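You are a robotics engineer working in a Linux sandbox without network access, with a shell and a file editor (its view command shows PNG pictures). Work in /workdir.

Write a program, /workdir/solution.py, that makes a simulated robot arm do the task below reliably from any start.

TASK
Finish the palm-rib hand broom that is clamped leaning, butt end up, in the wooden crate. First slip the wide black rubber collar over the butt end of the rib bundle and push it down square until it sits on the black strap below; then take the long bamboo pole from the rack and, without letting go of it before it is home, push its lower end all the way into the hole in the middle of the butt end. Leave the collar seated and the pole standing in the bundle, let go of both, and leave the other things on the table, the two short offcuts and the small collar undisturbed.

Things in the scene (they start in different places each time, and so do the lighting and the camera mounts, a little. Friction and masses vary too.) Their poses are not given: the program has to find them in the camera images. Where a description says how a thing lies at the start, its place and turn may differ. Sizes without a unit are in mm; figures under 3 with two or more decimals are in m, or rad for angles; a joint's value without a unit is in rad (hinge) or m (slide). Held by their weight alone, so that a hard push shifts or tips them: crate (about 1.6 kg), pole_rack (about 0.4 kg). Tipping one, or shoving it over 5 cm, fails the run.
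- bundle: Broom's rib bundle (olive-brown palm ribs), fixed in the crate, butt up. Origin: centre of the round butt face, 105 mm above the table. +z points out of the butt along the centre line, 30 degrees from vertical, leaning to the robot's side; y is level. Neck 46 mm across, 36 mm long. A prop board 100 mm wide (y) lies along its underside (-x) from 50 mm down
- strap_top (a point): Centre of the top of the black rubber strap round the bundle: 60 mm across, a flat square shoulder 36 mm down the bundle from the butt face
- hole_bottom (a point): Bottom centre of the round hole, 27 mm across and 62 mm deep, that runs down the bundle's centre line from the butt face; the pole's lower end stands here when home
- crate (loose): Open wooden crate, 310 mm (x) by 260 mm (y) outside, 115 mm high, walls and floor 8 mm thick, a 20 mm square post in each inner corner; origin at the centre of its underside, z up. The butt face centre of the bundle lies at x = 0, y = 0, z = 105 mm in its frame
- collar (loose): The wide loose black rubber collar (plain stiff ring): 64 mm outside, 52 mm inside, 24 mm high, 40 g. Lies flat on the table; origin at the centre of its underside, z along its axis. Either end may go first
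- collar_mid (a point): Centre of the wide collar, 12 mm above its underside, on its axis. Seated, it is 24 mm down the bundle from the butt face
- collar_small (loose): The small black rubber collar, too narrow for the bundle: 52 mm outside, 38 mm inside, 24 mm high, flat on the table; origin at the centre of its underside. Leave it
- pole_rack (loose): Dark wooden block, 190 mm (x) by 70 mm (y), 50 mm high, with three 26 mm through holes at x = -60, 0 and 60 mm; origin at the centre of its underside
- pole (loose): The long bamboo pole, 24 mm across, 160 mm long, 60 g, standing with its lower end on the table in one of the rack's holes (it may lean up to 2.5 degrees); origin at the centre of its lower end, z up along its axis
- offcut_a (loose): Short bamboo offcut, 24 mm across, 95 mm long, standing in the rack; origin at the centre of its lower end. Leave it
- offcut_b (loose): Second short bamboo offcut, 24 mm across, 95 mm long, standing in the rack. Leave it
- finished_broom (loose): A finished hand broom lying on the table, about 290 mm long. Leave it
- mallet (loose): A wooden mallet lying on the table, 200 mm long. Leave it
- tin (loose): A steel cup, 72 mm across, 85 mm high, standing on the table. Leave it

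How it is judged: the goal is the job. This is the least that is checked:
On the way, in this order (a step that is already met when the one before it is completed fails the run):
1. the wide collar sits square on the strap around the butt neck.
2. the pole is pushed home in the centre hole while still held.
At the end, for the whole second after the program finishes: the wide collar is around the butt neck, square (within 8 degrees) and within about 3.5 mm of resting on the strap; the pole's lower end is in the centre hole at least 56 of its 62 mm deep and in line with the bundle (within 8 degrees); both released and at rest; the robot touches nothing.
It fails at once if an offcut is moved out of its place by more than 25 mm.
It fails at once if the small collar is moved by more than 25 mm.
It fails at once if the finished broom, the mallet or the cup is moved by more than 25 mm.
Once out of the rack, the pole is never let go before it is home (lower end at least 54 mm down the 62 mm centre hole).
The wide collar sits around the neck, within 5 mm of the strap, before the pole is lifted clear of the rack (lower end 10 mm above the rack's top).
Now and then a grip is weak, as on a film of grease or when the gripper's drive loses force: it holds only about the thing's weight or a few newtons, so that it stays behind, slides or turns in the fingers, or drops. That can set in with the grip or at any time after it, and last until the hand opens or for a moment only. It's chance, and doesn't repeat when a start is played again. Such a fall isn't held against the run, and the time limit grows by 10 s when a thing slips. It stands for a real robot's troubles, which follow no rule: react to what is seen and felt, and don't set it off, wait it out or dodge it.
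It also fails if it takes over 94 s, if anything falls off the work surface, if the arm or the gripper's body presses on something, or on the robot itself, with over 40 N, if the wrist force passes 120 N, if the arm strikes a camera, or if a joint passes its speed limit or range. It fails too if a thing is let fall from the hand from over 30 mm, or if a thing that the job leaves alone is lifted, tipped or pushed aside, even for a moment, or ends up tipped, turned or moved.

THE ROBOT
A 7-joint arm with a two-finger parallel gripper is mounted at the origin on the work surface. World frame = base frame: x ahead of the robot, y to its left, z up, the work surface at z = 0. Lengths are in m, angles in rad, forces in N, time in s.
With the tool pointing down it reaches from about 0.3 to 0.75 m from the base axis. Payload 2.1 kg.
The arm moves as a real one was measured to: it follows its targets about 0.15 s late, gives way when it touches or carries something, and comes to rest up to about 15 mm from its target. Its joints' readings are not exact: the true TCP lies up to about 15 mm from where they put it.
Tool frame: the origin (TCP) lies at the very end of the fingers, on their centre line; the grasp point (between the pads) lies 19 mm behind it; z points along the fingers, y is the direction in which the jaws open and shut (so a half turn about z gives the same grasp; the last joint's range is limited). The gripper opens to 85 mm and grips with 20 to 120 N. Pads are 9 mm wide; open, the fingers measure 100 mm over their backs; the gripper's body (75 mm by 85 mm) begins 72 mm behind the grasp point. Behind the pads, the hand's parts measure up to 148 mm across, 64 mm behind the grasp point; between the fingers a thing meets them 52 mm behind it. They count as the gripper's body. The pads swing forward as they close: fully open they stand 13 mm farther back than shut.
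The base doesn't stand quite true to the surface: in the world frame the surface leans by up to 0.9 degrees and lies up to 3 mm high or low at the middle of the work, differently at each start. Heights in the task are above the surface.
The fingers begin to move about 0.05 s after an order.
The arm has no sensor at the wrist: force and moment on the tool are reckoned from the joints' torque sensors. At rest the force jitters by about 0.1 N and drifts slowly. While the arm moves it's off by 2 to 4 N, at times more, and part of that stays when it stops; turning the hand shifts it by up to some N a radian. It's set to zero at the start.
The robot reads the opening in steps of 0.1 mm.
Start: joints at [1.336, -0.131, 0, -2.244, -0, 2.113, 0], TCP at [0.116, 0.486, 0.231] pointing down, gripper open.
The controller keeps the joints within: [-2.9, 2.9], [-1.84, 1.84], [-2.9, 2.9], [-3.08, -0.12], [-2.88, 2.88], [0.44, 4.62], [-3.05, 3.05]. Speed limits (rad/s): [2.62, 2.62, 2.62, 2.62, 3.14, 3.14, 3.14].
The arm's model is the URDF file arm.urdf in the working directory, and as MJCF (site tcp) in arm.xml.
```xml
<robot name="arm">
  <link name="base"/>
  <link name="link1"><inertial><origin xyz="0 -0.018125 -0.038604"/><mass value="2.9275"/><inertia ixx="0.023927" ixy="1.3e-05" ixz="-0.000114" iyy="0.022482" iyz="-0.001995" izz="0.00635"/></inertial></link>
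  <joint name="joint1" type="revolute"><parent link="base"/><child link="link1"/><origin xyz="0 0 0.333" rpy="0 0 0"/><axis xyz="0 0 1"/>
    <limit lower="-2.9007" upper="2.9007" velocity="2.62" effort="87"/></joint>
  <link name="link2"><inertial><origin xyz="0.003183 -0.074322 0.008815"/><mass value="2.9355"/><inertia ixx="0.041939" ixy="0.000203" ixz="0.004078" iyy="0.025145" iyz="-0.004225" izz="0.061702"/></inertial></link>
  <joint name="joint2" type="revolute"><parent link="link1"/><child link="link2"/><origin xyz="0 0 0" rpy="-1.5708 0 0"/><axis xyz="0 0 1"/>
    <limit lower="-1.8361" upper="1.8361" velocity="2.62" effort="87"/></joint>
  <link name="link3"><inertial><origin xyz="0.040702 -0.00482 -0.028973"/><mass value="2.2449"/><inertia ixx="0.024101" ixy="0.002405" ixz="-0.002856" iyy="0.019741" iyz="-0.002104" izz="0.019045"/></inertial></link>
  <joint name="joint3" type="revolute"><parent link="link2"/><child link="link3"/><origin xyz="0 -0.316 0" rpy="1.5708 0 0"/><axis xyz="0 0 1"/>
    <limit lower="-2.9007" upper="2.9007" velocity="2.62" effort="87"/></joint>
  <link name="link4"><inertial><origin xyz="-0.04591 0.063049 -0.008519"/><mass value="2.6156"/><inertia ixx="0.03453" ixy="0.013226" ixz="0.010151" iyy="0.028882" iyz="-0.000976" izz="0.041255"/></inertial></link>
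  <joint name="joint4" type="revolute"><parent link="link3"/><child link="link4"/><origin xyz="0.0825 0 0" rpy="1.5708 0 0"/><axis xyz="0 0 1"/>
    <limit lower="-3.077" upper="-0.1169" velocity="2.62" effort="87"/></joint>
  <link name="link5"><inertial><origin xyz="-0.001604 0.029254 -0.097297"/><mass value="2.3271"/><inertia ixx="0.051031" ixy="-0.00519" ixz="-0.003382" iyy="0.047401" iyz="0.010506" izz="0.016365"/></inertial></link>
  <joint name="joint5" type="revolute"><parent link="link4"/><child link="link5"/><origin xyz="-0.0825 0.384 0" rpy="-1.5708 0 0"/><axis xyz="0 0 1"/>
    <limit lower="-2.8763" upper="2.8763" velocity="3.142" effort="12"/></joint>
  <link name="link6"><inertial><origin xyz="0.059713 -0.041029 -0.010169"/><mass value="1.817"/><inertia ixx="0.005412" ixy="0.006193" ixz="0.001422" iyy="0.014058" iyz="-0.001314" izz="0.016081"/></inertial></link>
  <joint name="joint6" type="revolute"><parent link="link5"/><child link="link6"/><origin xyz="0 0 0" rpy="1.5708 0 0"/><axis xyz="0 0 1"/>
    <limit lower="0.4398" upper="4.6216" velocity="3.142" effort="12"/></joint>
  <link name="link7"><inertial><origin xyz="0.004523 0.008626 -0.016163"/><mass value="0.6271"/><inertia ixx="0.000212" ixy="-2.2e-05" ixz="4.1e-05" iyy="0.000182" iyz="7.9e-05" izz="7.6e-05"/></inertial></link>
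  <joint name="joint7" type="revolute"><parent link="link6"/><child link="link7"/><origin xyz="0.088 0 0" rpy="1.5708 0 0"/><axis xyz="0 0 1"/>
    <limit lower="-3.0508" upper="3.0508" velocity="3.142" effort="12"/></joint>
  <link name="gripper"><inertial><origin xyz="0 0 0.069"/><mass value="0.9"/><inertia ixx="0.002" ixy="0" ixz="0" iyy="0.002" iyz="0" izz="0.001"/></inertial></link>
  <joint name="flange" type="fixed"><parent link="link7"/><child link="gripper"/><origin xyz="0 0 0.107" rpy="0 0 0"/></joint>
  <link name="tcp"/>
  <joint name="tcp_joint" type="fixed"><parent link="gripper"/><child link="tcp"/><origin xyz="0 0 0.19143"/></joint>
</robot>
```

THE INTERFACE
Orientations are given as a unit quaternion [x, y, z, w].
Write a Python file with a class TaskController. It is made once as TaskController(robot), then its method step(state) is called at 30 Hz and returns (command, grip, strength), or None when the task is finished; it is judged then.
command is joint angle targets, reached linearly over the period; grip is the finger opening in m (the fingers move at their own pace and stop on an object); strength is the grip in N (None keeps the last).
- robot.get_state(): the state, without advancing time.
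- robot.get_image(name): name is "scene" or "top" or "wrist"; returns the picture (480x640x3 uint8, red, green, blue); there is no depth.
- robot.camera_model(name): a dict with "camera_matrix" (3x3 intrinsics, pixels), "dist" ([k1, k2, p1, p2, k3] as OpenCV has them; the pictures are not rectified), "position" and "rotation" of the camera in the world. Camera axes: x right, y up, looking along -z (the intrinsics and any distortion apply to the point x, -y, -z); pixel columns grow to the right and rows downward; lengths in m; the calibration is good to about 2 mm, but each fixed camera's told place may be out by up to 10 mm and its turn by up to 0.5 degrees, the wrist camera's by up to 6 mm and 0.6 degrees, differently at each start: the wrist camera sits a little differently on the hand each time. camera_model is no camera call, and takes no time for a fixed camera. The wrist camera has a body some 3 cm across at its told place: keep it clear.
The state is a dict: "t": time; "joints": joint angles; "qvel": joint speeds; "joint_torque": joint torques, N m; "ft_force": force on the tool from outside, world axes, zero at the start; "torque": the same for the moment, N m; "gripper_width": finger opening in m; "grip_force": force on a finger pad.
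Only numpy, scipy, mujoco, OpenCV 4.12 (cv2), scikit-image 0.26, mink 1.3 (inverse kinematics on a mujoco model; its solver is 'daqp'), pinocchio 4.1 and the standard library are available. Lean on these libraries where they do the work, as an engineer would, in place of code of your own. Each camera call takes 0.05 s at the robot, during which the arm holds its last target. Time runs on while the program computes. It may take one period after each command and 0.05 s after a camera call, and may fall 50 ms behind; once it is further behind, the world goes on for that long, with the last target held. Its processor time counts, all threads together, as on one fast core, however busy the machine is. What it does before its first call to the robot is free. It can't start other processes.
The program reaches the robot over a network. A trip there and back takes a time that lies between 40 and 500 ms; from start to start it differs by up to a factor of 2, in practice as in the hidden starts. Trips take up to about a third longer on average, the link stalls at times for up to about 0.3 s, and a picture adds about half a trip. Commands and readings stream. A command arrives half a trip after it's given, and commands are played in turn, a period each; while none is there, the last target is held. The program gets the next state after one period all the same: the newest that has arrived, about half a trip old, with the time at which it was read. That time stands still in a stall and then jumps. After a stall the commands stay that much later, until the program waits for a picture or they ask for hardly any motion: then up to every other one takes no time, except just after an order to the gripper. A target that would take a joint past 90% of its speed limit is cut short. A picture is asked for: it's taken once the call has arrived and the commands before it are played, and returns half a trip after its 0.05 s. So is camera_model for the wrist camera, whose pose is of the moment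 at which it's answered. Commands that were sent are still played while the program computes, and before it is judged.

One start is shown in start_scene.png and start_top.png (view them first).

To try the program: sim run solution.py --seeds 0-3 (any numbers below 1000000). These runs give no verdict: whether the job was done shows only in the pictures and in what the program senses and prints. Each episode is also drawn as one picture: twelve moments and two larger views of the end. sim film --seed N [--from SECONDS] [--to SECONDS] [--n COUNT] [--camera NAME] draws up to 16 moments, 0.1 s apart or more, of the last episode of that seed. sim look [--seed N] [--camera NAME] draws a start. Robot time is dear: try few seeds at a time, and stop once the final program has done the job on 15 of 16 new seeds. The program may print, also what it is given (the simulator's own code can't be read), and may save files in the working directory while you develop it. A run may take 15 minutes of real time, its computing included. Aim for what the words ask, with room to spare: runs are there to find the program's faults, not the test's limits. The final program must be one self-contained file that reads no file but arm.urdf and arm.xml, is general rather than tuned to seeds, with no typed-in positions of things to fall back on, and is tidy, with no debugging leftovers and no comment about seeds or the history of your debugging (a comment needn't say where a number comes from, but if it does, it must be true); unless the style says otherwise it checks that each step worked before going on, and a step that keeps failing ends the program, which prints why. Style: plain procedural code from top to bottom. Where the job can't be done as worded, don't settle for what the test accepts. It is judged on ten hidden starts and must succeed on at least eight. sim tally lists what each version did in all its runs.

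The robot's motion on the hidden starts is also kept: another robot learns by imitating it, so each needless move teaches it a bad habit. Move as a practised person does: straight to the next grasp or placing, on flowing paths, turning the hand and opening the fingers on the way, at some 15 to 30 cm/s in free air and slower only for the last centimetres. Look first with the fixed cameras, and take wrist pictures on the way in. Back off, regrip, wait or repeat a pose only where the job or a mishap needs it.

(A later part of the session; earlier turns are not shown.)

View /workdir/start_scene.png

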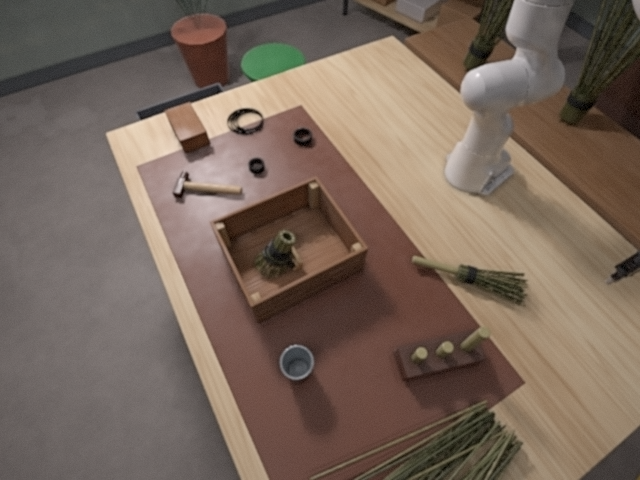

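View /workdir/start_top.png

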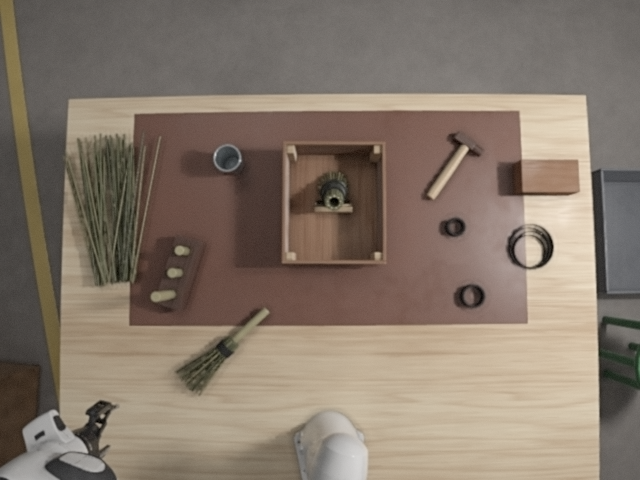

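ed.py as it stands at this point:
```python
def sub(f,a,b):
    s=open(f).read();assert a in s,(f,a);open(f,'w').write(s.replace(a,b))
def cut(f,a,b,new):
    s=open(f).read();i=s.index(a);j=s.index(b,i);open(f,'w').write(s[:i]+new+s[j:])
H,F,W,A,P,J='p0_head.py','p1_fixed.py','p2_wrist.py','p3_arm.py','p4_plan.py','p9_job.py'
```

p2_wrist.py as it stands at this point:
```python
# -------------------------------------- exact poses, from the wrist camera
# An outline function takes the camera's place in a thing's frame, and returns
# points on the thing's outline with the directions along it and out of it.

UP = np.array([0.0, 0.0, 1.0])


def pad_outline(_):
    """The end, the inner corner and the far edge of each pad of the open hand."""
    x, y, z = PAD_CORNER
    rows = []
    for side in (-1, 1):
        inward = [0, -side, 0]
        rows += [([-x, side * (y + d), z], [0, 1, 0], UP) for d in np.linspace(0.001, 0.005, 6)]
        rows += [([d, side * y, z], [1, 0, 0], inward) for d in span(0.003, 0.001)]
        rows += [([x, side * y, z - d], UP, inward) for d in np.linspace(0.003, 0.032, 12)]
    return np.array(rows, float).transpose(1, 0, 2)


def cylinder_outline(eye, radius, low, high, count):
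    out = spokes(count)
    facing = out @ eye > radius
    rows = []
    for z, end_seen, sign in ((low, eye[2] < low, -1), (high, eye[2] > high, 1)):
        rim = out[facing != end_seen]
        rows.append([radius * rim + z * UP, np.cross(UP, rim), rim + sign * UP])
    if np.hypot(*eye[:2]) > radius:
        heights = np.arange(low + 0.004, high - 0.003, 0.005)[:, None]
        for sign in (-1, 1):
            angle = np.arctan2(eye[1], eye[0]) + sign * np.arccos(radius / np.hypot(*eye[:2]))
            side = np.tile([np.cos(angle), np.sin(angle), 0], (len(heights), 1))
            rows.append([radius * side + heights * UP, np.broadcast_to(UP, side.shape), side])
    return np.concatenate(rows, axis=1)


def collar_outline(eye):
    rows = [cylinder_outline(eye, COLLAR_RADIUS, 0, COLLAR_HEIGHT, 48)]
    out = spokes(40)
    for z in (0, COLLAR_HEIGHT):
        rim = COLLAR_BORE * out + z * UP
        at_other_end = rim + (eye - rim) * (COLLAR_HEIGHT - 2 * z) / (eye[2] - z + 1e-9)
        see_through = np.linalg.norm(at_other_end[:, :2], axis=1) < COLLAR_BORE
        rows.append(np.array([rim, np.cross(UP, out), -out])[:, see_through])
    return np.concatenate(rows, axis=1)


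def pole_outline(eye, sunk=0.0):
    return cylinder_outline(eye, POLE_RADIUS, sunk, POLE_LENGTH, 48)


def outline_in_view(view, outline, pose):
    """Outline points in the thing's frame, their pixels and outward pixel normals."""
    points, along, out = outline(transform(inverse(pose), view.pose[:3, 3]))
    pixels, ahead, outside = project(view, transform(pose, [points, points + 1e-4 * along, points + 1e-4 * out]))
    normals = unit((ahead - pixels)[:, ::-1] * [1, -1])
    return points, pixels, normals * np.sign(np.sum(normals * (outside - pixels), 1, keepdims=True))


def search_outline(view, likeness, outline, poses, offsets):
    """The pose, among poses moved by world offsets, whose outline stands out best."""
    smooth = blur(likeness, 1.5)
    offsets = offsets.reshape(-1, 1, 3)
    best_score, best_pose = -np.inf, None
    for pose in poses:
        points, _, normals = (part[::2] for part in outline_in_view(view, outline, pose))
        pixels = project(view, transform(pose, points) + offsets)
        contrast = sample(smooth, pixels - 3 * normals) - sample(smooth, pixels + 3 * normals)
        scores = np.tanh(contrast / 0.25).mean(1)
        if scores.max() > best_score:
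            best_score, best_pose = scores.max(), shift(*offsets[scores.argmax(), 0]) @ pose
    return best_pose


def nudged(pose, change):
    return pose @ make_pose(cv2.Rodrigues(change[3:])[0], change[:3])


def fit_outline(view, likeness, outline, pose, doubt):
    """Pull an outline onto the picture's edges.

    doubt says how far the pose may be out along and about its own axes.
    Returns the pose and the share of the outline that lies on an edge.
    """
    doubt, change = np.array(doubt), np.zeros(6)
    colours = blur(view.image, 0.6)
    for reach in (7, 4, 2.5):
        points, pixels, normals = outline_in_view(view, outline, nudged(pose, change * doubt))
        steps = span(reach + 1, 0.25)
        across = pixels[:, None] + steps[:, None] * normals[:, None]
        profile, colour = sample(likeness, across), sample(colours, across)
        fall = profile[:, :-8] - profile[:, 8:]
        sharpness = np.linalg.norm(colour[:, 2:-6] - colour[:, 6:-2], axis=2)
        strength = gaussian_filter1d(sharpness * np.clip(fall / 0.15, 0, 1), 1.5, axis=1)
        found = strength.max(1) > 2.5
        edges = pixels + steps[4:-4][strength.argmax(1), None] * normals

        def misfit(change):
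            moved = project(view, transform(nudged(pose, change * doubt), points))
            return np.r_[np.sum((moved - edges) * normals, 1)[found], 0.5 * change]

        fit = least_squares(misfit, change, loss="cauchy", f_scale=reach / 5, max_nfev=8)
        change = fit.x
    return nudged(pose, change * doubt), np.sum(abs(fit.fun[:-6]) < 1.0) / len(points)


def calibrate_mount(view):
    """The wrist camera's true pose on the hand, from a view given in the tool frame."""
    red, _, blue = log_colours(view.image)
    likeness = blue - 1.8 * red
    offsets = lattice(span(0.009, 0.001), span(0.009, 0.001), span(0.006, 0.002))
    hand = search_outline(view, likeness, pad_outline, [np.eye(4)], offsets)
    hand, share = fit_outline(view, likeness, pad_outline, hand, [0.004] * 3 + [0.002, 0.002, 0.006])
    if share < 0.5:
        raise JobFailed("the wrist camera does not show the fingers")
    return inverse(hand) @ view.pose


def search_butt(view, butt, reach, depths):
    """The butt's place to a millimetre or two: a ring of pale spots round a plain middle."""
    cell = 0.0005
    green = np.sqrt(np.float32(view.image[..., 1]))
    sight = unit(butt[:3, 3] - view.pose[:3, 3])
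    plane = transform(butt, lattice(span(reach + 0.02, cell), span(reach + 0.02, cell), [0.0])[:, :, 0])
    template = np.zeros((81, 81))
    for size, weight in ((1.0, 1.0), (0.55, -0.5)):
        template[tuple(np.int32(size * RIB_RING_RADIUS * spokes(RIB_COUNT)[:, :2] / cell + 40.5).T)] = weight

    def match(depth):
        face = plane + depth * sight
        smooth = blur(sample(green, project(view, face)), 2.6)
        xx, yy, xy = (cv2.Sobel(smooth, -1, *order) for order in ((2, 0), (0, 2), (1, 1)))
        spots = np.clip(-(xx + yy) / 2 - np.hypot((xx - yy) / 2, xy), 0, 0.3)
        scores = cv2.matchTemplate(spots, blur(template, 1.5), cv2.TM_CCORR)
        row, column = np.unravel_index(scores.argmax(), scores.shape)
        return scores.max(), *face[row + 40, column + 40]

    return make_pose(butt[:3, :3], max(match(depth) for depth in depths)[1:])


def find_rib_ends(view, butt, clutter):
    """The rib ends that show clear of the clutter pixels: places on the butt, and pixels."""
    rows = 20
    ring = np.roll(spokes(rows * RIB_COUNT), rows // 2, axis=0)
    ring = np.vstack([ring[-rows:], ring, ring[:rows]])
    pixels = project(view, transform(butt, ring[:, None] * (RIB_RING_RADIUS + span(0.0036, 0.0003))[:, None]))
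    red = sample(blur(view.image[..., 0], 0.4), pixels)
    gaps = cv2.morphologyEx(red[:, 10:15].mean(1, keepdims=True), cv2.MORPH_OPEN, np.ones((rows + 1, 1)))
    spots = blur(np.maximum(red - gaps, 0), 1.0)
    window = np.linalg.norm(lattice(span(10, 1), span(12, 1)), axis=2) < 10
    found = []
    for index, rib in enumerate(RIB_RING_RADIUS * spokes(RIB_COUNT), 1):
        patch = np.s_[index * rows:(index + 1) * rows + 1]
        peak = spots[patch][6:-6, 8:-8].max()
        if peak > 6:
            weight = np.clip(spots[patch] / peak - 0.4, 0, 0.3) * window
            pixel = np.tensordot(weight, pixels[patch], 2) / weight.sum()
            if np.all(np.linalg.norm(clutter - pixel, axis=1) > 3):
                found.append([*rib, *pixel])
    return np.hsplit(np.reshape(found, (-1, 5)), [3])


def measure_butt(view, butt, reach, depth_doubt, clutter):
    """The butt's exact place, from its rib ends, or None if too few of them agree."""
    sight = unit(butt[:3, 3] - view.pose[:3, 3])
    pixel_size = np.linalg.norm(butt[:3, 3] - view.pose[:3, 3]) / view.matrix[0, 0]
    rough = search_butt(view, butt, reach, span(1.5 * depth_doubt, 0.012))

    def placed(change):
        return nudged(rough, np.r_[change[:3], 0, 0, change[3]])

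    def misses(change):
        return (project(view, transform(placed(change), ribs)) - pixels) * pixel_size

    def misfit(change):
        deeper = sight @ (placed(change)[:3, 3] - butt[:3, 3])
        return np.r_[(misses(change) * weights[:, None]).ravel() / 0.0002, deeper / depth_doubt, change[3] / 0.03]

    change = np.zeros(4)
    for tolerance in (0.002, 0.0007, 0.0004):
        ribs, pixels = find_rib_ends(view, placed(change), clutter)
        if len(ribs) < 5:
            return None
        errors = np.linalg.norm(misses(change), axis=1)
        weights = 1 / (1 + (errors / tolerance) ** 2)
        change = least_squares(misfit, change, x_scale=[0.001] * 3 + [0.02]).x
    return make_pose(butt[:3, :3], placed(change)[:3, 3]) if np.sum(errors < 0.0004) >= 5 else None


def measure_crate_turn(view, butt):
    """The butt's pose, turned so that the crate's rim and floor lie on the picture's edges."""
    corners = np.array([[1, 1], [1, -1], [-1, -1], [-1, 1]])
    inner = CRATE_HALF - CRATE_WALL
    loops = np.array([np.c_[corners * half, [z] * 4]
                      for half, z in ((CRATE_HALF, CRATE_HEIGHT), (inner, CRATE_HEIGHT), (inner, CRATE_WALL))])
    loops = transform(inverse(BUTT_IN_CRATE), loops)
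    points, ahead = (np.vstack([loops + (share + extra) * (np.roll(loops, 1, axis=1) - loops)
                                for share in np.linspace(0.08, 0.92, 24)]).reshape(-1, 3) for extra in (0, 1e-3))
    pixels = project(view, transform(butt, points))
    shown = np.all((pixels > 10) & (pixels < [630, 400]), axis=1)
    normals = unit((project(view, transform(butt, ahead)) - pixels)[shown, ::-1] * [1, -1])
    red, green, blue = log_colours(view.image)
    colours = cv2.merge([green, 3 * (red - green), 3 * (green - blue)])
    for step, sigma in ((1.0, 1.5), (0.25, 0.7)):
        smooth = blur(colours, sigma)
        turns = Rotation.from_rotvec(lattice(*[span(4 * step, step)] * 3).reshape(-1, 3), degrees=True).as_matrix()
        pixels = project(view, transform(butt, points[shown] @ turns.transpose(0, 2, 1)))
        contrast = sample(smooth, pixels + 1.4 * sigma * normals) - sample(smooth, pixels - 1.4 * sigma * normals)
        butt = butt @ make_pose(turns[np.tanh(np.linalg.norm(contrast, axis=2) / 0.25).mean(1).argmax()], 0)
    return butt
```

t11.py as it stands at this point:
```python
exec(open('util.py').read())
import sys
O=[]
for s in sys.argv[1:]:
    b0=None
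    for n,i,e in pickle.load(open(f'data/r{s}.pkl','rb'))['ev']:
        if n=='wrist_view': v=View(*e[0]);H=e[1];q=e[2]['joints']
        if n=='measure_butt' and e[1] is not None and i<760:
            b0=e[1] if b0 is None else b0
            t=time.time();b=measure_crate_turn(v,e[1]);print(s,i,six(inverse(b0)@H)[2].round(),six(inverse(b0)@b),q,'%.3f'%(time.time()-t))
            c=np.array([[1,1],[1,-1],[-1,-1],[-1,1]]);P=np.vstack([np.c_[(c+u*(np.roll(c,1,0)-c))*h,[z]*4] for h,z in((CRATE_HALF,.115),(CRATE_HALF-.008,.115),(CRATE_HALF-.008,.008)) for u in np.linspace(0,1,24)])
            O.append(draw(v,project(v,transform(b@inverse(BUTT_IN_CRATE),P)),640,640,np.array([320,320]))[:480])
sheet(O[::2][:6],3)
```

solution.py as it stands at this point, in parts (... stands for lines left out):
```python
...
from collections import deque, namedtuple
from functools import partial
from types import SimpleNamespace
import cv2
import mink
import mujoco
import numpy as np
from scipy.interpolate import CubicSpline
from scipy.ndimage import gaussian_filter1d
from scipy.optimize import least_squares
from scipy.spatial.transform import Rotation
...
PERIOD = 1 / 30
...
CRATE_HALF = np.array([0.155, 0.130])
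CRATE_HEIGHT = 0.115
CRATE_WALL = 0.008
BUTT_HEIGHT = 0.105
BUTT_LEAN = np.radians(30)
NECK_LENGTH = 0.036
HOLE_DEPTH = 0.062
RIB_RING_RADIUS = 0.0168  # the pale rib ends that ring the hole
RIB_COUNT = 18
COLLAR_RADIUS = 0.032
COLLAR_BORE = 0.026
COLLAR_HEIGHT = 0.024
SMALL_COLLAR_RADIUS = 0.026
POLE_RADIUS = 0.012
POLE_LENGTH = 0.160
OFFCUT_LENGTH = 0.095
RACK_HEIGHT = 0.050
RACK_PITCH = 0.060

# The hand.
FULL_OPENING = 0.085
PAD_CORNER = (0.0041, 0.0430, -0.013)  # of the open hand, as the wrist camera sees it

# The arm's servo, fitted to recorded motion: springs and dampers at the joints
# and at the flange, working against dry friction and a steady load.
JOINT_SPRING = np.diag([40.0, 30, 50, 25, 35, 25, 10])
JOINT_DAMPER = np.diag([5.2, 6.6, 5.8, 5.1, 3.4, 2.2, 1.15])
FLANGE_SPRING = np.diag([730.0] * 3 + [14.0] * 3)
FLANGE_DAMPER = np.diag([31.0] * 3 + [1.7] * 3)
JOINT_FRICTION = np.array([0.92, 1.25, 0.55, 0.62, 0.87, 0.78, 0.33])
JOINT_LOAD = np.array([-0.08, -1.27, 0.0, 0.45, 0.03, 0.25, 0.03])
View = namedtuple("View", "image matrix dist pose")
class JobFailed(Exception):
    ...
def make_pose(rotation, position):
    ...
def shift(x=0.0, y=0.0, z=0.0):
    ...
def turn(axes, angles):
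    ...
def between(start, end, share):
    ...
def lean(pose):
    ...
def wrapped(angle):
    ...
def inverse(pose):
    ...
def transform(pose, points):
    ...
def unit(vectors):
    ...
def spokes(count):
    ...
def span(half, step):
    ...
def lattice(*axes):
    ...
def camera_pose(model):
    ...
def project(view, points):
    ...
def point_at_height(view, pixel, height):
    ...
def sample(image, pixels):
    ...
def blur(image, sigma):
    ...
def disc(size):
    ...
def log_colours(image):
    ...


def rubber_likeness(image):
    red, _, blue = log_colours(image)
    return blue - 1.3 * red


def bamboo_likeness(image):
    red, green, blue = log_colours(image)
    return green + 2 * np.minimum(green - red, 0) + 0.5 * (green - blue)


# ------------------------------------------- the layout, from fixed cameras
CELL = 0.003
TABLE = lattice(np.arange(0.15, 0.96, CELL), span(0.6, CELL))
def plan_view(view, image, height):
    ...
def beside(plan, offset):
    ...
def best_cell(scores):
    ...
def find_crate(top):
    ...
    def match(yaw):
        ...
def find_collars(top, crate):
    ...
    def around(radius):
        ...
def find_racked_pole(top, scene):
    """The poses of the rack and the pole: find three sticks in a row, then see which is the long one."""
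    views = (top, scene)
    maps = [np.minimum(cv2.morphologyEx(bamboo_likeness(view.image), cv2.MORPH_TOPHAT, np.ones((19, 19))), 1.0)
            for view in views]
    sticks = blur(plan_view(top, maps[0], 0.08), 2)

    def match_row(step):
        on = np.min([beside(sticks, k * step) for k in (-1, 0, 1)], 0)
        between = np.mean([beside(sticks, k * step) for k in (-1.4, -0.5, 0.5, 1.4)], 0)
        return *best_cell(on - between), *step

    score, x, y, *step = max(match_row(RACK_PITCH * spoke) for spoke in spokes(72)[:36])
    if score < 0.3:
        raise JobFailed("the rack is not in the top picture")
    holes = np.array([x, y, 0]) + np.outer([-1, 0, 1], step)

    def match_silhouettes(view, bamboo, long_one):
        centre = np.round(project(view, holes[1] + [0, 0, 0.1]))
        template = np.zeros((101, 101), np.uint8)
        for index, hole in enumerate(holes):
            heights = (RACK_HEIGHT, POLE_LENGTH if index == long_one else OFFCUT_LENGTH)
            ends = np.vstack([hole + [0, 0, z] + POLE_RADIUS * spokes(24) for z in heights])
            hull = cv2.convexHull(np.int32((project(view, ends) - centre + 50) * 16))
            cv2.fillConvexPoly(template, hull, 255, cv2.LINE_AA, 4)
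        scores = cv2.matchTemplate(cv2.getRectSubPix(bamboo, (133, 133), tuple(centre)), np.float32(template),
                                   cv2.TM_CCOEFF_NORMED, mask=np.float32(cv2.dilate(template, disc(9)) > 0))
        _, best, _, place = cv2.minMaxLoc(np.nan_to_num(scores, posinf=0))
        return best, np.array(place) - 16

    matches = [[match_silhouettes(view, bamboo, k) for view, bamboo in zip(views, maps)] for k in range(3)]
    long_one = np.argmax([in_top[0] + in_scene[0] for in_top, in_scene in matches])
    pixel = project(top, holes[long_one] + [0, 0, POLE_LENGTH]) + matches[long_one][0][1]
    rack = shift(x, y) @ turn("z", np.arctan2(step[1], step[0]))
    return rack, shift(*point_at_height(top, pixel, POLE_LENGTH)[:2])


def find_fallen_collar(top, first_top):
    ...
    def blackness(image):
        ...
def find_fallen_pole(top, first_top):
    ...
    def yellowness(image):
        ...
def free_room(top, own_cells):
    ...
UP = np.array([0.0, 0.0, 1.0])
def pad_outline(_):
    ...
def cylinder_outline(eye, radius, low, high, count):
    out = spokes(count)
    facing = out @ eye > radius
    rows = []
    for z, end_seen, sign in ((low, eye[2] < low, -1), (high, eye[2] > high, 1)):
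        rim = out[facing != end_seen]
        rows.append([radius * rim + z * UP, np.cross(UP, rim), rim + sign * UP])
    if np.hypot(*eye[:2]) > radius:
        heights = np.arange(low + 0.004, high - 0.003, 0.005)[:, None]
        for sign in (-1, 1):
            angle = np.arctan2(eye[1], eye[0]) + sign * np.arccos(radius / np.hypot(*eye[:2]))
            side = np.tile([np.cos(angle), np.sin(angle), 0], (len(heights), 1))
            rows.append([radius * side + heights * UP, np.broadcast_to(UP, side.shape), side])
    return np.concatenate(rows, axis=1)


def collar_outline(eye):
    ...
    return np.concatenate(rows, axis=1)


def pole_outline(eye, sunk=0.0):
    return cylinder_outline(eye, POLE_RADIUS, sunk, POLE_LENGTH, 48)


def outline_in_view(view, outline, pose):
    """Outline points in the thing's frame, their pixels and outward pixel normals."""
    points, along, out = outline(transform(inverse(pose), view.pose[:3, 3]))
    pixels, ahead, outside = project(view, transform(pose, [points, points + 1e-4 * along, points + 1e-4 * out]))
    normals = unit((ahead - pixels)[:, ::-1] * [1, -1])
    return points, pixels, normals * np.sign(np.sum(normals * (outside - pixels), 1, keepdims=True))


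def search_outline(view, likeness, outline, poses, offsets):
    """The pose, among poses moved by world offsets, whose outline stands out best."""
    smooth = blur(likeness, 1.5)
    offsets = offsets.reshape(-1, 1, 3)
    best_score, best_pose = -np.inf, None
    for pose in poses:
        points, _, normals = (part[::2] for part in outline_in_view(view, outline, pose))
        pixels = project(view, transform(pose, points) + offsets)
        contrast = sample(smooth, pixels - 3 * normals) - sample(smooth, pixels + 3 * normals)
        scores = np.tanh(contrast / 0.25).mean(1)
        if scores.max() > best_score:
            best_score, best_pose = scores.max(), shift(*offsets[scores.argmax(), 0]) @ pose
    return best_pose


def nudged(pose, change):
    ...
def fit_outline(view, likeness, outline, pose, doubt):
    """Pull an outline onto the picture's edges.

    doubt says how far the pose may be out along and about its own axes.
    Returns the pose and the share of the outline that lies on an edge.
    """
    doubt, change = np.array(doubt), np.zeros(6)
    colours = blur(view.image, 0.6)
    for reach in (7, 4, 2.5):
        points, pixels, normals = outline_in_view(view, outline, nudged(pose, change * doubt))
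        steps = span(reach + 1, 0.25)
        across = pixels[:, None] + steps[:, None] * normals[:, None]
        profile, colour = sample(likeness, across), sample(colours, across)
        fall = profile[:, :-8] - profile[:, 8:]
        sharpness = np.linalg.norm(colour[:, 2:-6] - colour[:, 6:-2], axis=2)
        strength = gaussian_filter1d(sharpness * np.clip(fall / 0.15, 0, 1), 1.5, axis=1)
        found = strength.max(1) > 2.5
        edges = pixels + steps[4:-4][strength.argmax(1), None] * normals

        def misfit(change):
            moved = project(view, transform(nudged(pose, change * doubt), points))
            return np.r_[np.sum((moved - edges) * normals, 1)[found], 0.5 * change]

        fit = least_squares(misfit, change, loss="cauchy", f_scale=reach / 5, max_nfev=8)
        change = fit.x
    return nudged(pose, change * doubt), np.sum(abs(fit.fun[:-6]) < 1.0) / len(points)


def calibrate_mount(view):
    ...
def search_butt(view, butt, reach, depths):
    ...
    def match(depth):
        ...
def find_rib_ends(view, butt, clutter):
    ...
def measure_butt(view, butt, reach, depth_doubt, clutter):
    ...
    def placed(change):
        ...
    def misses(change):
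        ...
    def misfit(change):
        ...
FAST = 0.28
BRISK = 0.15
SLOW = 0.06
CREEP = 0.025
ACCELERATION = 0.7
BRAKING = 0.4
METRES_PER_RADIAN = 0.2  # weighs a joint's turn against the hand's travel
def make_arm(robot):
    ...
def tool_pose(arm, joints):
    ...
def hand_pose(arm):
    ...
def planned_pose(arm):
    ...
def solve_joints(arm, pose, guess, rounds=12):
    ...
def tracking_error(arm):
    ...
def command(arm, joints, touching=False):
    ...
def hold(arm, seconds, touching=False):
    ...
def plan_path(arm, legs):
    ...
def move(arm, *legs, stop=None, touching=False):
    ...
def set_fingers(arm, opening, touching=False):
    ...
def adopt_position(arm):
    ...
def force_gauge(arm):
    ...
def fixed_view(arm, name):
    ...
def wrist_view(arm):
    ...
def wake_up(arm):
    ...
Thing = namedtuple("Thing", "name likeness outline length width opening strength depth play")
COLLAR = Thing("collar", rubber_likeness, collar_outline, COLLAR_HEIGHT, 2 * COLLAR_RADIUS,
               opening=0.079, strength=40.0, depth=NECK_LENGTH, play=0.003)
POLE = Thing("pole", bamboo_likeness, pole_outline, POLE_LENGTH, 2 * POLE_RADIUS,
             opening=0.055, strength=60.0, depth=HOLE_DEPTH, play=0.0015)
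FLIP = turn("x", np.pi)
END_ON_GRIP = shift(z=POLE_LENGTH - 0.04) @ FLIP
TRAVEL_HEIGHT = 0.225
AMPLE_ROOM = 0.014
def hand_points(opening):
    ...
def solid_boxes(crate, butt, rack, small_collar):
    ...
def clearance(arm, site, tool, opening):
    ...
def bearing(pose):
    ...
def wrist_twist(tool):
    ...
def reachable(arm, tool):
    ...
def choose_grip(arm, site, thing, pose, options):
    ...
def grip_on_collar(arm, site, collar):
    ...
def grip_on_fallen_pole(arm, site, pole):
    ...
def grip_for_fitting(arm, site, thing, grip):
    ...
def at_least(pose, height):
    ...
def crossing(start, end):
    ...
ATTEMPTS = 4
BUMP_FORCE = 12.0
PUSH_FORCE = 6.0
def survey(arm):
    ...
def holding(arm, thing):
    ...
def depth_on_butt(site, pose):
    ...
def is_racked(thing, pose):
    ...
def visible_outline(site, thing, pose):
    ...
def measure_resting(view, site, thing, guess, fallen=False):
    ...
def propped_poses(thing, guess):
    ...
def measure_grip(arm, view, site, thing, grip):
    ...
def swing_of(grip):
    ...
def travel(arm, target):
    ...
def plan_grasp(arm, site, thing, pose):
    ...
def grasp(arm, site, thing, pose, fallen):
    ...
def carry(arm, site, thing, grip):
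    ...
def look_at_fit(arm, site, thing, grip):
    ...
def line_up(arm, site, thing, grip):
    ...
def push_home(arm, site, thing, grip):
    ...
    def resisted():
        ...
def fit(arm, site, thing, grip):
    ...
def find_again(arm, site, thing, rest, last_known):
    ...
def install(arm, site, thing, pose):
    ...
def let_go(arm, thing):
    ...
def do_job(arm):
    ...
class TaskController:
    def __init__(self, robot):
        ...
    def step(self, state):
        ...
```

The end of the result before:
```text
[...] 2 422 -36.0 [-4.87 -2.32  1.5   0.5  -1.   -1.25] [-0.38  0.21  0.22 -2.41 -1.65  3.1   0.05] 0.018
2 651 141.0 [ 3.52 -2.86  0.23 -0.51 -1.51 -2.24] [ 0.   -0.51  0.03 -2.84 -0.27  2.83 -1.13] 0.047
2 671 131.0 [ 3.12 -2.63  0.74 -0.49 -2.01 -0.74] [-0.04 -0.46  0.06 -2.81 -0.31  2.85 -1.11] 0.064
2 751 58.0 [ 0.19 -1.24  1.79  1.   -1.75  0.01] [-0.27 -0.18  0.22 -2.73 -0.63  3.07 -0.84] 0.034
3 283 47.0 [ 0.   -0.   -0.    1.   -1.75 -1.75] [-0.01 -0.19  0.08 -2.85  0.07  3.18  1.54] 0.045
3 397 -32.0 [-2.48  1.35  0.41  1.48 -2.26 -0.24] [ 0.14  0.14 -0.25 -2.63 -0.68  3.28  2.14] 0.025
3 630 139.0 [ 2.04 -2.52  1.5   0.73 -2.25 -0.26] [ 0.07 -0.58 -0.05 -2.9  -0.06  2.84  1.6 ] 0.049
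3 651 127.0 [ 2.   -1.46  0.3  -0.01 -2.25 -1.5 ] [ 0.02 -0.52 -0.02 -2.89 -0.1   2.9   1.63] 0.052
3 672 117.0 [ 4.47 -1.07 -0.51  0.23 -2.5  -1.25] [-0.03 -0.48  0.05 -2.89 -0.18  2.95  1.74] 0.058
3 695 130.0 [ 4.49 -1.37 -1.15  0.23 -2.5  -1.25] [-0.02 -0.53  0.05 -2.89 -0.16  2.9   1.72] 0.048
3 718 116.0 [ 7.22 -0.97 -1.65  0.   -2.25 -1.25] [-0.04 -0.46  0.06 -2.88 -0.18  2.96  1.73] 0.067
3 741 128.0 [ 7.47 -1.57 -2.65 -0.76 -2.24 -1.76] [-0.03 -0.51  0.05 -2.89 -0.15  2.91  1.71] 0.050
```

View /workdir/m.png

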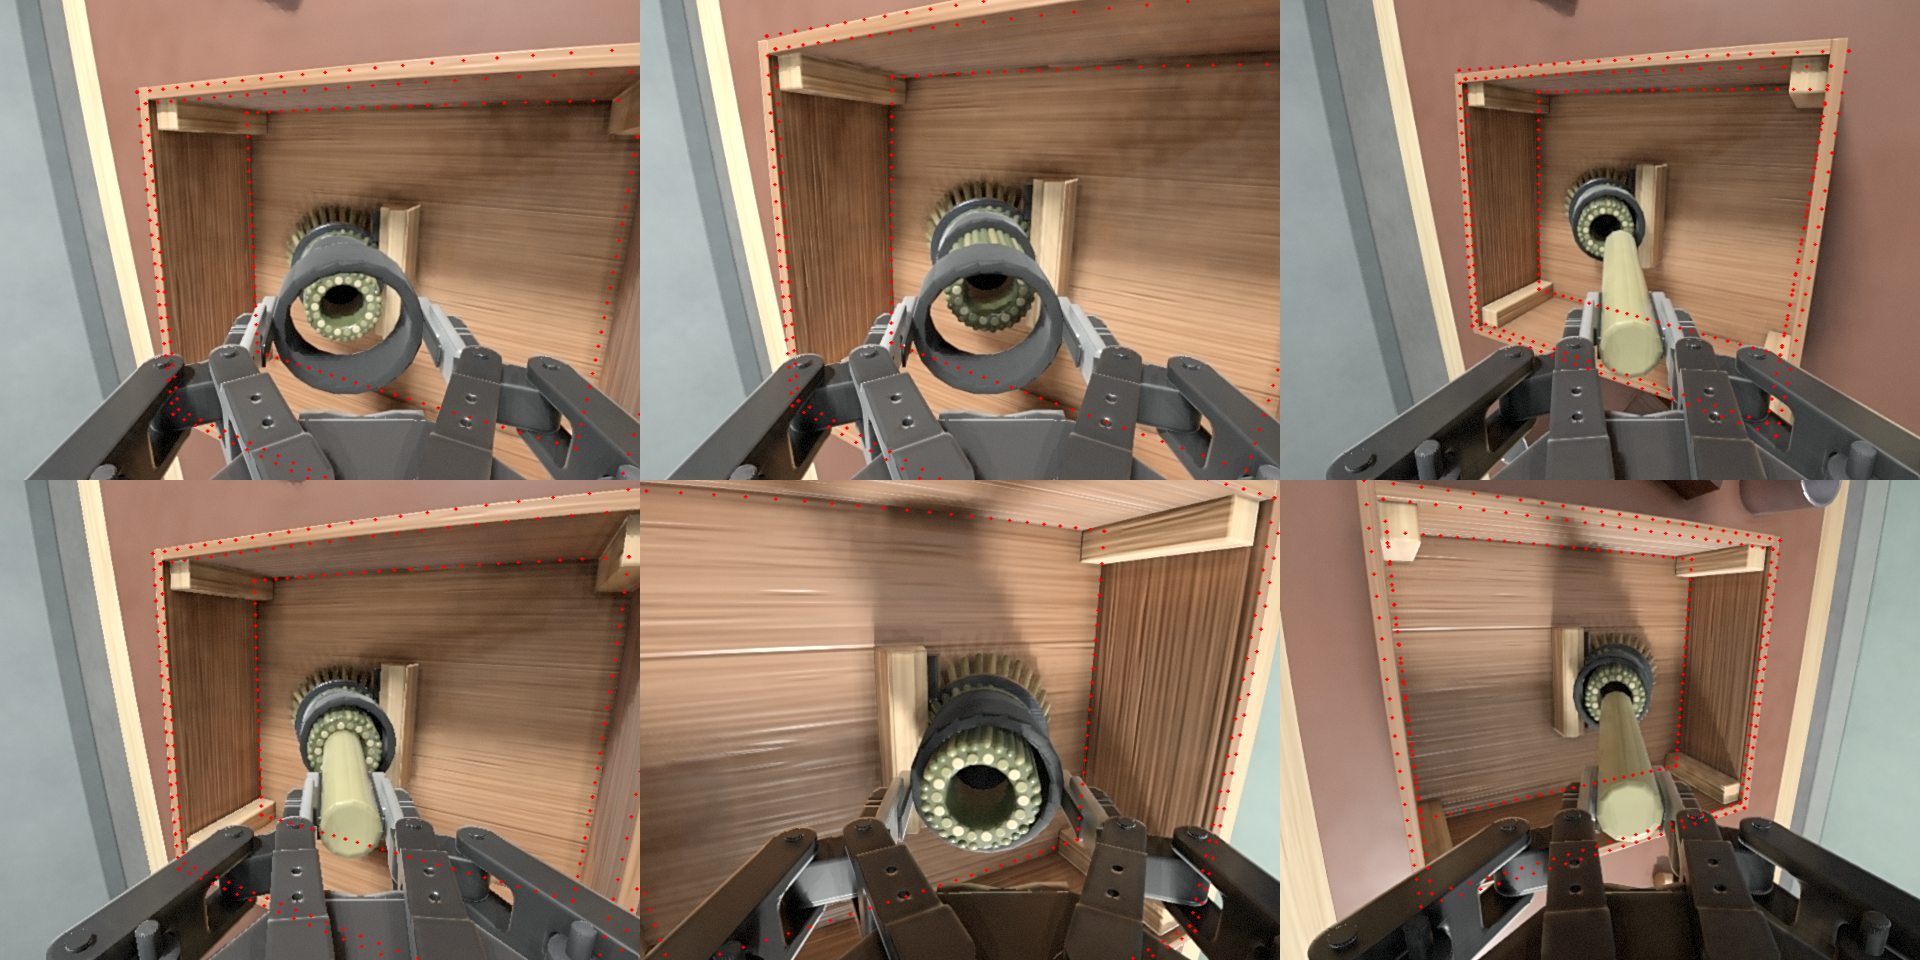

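```bash
cd /workdir; python3 - <<'E'
from ed import *
s=open(W).read();open(W,'w').write(s[:s.index('def measure_crate_turn')]+'''def measure_crate(view, butt):
    """The butt's pose with its turn corrected by the crate's edges, and the share of them found."""
    points, pixels, normals = outline_in_view(view, crate_outline, butt)
    red, green, blue = log_colours(view.image)
    smooth = blur(cv2.merge([green, 3 * (red - green), 3 * (green - blue)]), 1.7)
    turns = Rotation.from_rotvec(lattice(*[span(3.6, 1.2)] * 3).reshape(-1, 3), degrees=True).as_matrix()
    sight = unit(butt[:3, 3] - view.pose[:3, 3])

    def match(depth):
        pixels = project(view, transform(butt, points @ turns.transpose(0, 2, 1)) + depth * sight)
        contrast = sample(smooth, pixels + 2.5 * normals) - sample(smooth, pixels - 2.5 * normals)
        scores = np.tanh(np.linalg.norm(contrast, axis=2) / 0.25).mean(1)
        return scores.max(), depth, scores.argmax()

    _, depth, best = max(match(depth) for depth in span(0.004, 0.004))
    rough = shift(*depth * sight) @ butt @ make_pose(turns[best], 0)
    return fit_outline(view, None, crate_outline, rough, [0.001, 0.001, 0.003] + [0.02] * 3)


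''')
sub(W,"def outline_in_view",'''def crate_outline(eye):
    """The crate's rim and the edges of its floor, in the butt's frame."""
    to_butt, eye = inverse(BUTT_IN_CRATE), transform(BUTT_IN_CRATE, eye)
    rows = []
    for out in spokes(4):
        along = np.cross(UP, out)
        for inset, z in ((0, CRATE_HEIGHT), (CRATE_WALL, CRATE_HEIGHT), (CRATE_WALL, CRATE_WALL)):
            half = np.r_[CRATE_HALF - inset, 0]
            if z == CRATE_HEIGHT or out @ eye < abs(out) @ half - 0.02:
                rows += [(transform(to_butt, (out + share * along) * half + z * UP),
                          to_butt[:3, :3] @ along, to_butt[:3, :3] @ out) for share in span(0.8, 0.08)]
    return np.array(rows).transpose(1, 0, 2)


def outline_in_view''')
sub(W,"    return points, pixels, normals * np.sign(np.sum(normals * (outside - pixels), 1, keepdims=True))\n",'''    normals *= np.sign(np.sum(normals * (outside - pixels), 1, keepdims=True))
    shown = np.all((pixels > 5) & (pixels < CLEAR_VIEW), axis=1)
    shown[0] |= not shown.any()
    return points[shown], pixels[shown], normals[shown]
''')
sub(H,"\n# The arm's servo","CLEAR_VIEW = (635, 410)  # columns and rows of the wrist picture that the palm leaves free\n\n# The arm's servo")
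sub(W,'''        profile, colour = sample(likeness, across), sample(colours, across)
        fall = profile[:, :-8] - profile[:, 8:]
        sharpness = np.linalg.norm(colour[:, 2:-6] - colour[:, 6:-2], axis=2)
        strength = gaussian_filter1d(sharpness * np.clip(fall / 0.15, 0, 1), 1.5, axis=1)
''','''        colour = sample(colours, across)
        strength = np.linalg.norm(colour[:, 2:-6] - colour[:, 6:-2], axis=2)
        if likeness is not None:
            profile = sample(likeness, across)
            strength *= np.clip((profile[:, :-8] - profile[:, 8:]) / 0.15, 0, 1)
        strength = gaussian_filter1d(strength, 1.5, axis=1)
''')
sub(W,"onto the picture's edges.","onto the edges where the likeness falls off, or onto any if it is None.")
sub(W,"scores = np.tanh(contrast / 0.25).mean(1)","scores = np.tanh(contrast / 0.25).sum(1)")
sub(H,"    return green + 2 * np.minimum(green - red, 0) + 0.5 * (green - blue)","    return paleness * green + 2 * np.minimum(green - red, 0) + (1 - paleness / 2) * (green - blue)")
sub(H,"def bamboo_likeness(image)","def bamboo_likeness(image, paleness=0.3)")
sub(F,"bamboo_likeness(view.image)","bamboo_likeness(view.image, 1)")
sub(W,"high - 0.003, 0.005)","high - 0.003, 0.007)")
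sub('t11.py',"b=measure_crate_turn(v,e[1]);print(s,i,","b,sh=measure_crate(v,e[1]);print(s,i,'%.2f'%sh,six(inverse(e[1])@b)[:3],")
E
cat > t12.py <<'E'
exec(open('util.py').read())
import sys
O=[];_f=fit_outline
def fit_outline(*a):
    global R;R=_f(*a);O.append(draw(a[0],outline_in_view(a[0],a[2],R[0])[1],190,380));return R
for s in sys.argv[1:]:
    ev=pickle.load(open(f'data/r{s}.pkl','rb'))['ev'];arm=make_arm(None)
    for n,i,e in ev:
        if n=='wrist_view': v=View(*e[0]);H=e[1];arm.state=e[2];hand_pose=lambda a:H
        if n=='measure_butt' and e[1] is not None:
            th=POLE if arm.state['gripper_width']<.04 else COLLAR;t=time.time()
            g=measure_grip(arm,v,SimpleNamespace(butt=e[1]),th,END_ON_GRIP if th is POLE else FLIP)
            print(s,i,six(inverse(g))[:3],np.degrees(g[2,:2]),'%.2f %.3f'%(R[1],time.time()-t))
sheet(O[:24],6,'m2.png')
E
python3 t11.py 2 3; python3 t12.py 2 3
```

View /workdir/m.png

```text
2 265 0.69 [-5.39 -2.33  5.62] 40.0 [-5.39 -2.33  5.62  1.27 -3.46 -0.42] [-0.45 -0.12  0.35 -2.73 -0.56  3.14 -0.94] 0.052
2 336 0.74 [-4.45 -2.52  6.66] -2.0 [-8.36 -3.23  6.47  1.39 -2.09 -0.29] [-0.51  0.09  0.36 -2.52 -1.4   3.11 -0.18] 0.042
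2 364 0.73 [-4.31 -1.51  6.18] 10.0 [-7.38 -2.73  6.8   1.34 -2.07 -0.31] [-0.47  0.04  0.33 -2.57 -1.24  3.12 -0.32] 0.038
2 422 0.69 [-2.08 -2.41  2.31] -36.0 [-6.94 -4.73  3.82  1.47 -1.45 -0.29] [-0.38  0.21  0.22 -2.41 -1.65  3.1   0.05] 0.038
2 651 0.75 [-0.09 -1.2   5.67] 141.0 [ 3.43 -4.06  5.9   0.56 -1.34 -0.76] [ 0.   -0.51  0.03 -2.84 -0.27  2.83 -1.13] 0.045
2 671 0.76 [ 0.07 -0.99  4.78] 131.0 [ 3.2  -3.62  5.52  0.64 -1.32 -0.72] [-0.04 -0.46  0.06 -2.81 -0.31  2.85 -1.11] 0.048
2 751 0.75 [-0.06 -0.76  2.89] 58.0 [ 0.12 -2.    4.68  0.88 -1.23 -0.67] [-0.27 -0.18  0.22 -2.73 -0.63  3.07 -0.84] 0.044
3 283 0.66 [-0.77  2.25  5.01] 47.0 [-0.77  2.25  5.01  0.01 -1.95 -0.79] [-0.01 -0.19  0.08 -2.85  0.07  3.18  1.54] 0.049
3 397 0.83 [-3.59  2.87  3.33] -32.0 [-6.07  4.22  3.74  0.2  -2.84 -0.88] [ 0.14  0.14 -0.25 -2.63 -0.68  3.28  2.14] 0.036
3 630 0.78 [-0.39  1.45  3.5 ] 139.0 [ 1.65 -1.08  5.   -0.28 -1.93 -0.86] [ 0.07 -0.58 -0.05 -2.9  -0.06  2.84  1.6 ] 0.048
3 651 0.78 [0.   1.01 4.99] 127.0 [ 2.01 -0.45  5.3  -0.08 -1.78 -0.86] [ 0.02 -0.52 -0.02 -2.89 -0.1   2.9   1.63] 0.049
3 672 0.77 [-0.14  1.15  4.36] 117.0 [ 4.33  0.08  3.85  0.02 -1.88 -0.79] [-0.03 -0.48  0.05 -2.89 -0.18  2.95  1.74] 0.050
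3 695 0.76 [-0.29  1.42  4.94] 130.0 [ 4.19  0.05  3.79 -0.06 -1.92 -0.7 ] [-0.02 -0.53  0.05 -2.89 -0.16  2.9   1.72] 0.051
3 718 0.77 [-0.31  1.2   3.48] 116.0 [ 6.9   0.23  1.83 -0.05 -1.99 -0.62] [-0.04 -0.46  0.06 -2.88 -0.18  2.96  1.73] 0.049
3 741 0.74 [-0.22  1.22  4.94] 128.0 [ 7.25 -0.35  2.29  0.04 -1.87 -0.62] [-0.03 -0.51  0.05 -2.89 -0.15  2.91  1.71] 0.053
2 265 [ 2.87 -0.11 -1.09] [-0.35  0.06] 0.65 0.034
2 336 [ 2.89 -0.09 -0.77] [ 0.49 -0.75] 0.66 0.029
2 364 [ 2.87 -0.25 -1.  ] [-0.53  0.11] 0.66 0.025
2 422 [ 2.4   0.45 -1.17] [ 4.42 -4.15] 0.47 0.030
2 651 [  5.67  -0.61 120.43] [-1.17  0.13] 0.79 0.036
2 671 [  5.69  -0.69 120.68] [-1.15  0.15] 0.83 0.029
2 751 [  5.22  -0.74 118.85] [-0.96  0.12] 0.81 0.027
3 283 [-3.98 -0.71  2.41] [0.64 2.18] 0.70 0.032
3 397 [-4.23 -0.15  1.81] [2.97 0.21] 0.45 0.034
3 630 [-10.18   1.48 115.96] [ 2.52 -0.61] 0.64 0.029
3 651 [ -6.17   0.36 115.54] [ 0.85 -0.16] 0.84 0.025
3 672 [ -6.31   0.68 115.37] [ 0.86 -0.27] 0.85 0.031
3 695 [ -6.11   0.45 115.39] [ 0.81 -0.19] 0.84 0.030
3 718 [ -6.19   0.73 115.27] [ 0.82 -0.3 ] 0.80 0.030
3 741 [ -6.14   0.47 115.61] [ 0.85 -0.21] 0.86 0.027
3 763 [ -6.1    0.77 115.37] [ 0.8  -0.31] 0.79 0.029
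3 786 [ -6.17   0.48 115.46] [ 0.84 -0.21] 0.85 0.024
3 808 [ -6.29   0.76 115.34] [ 0.86 -0.3 ] 0.85 0.029
```

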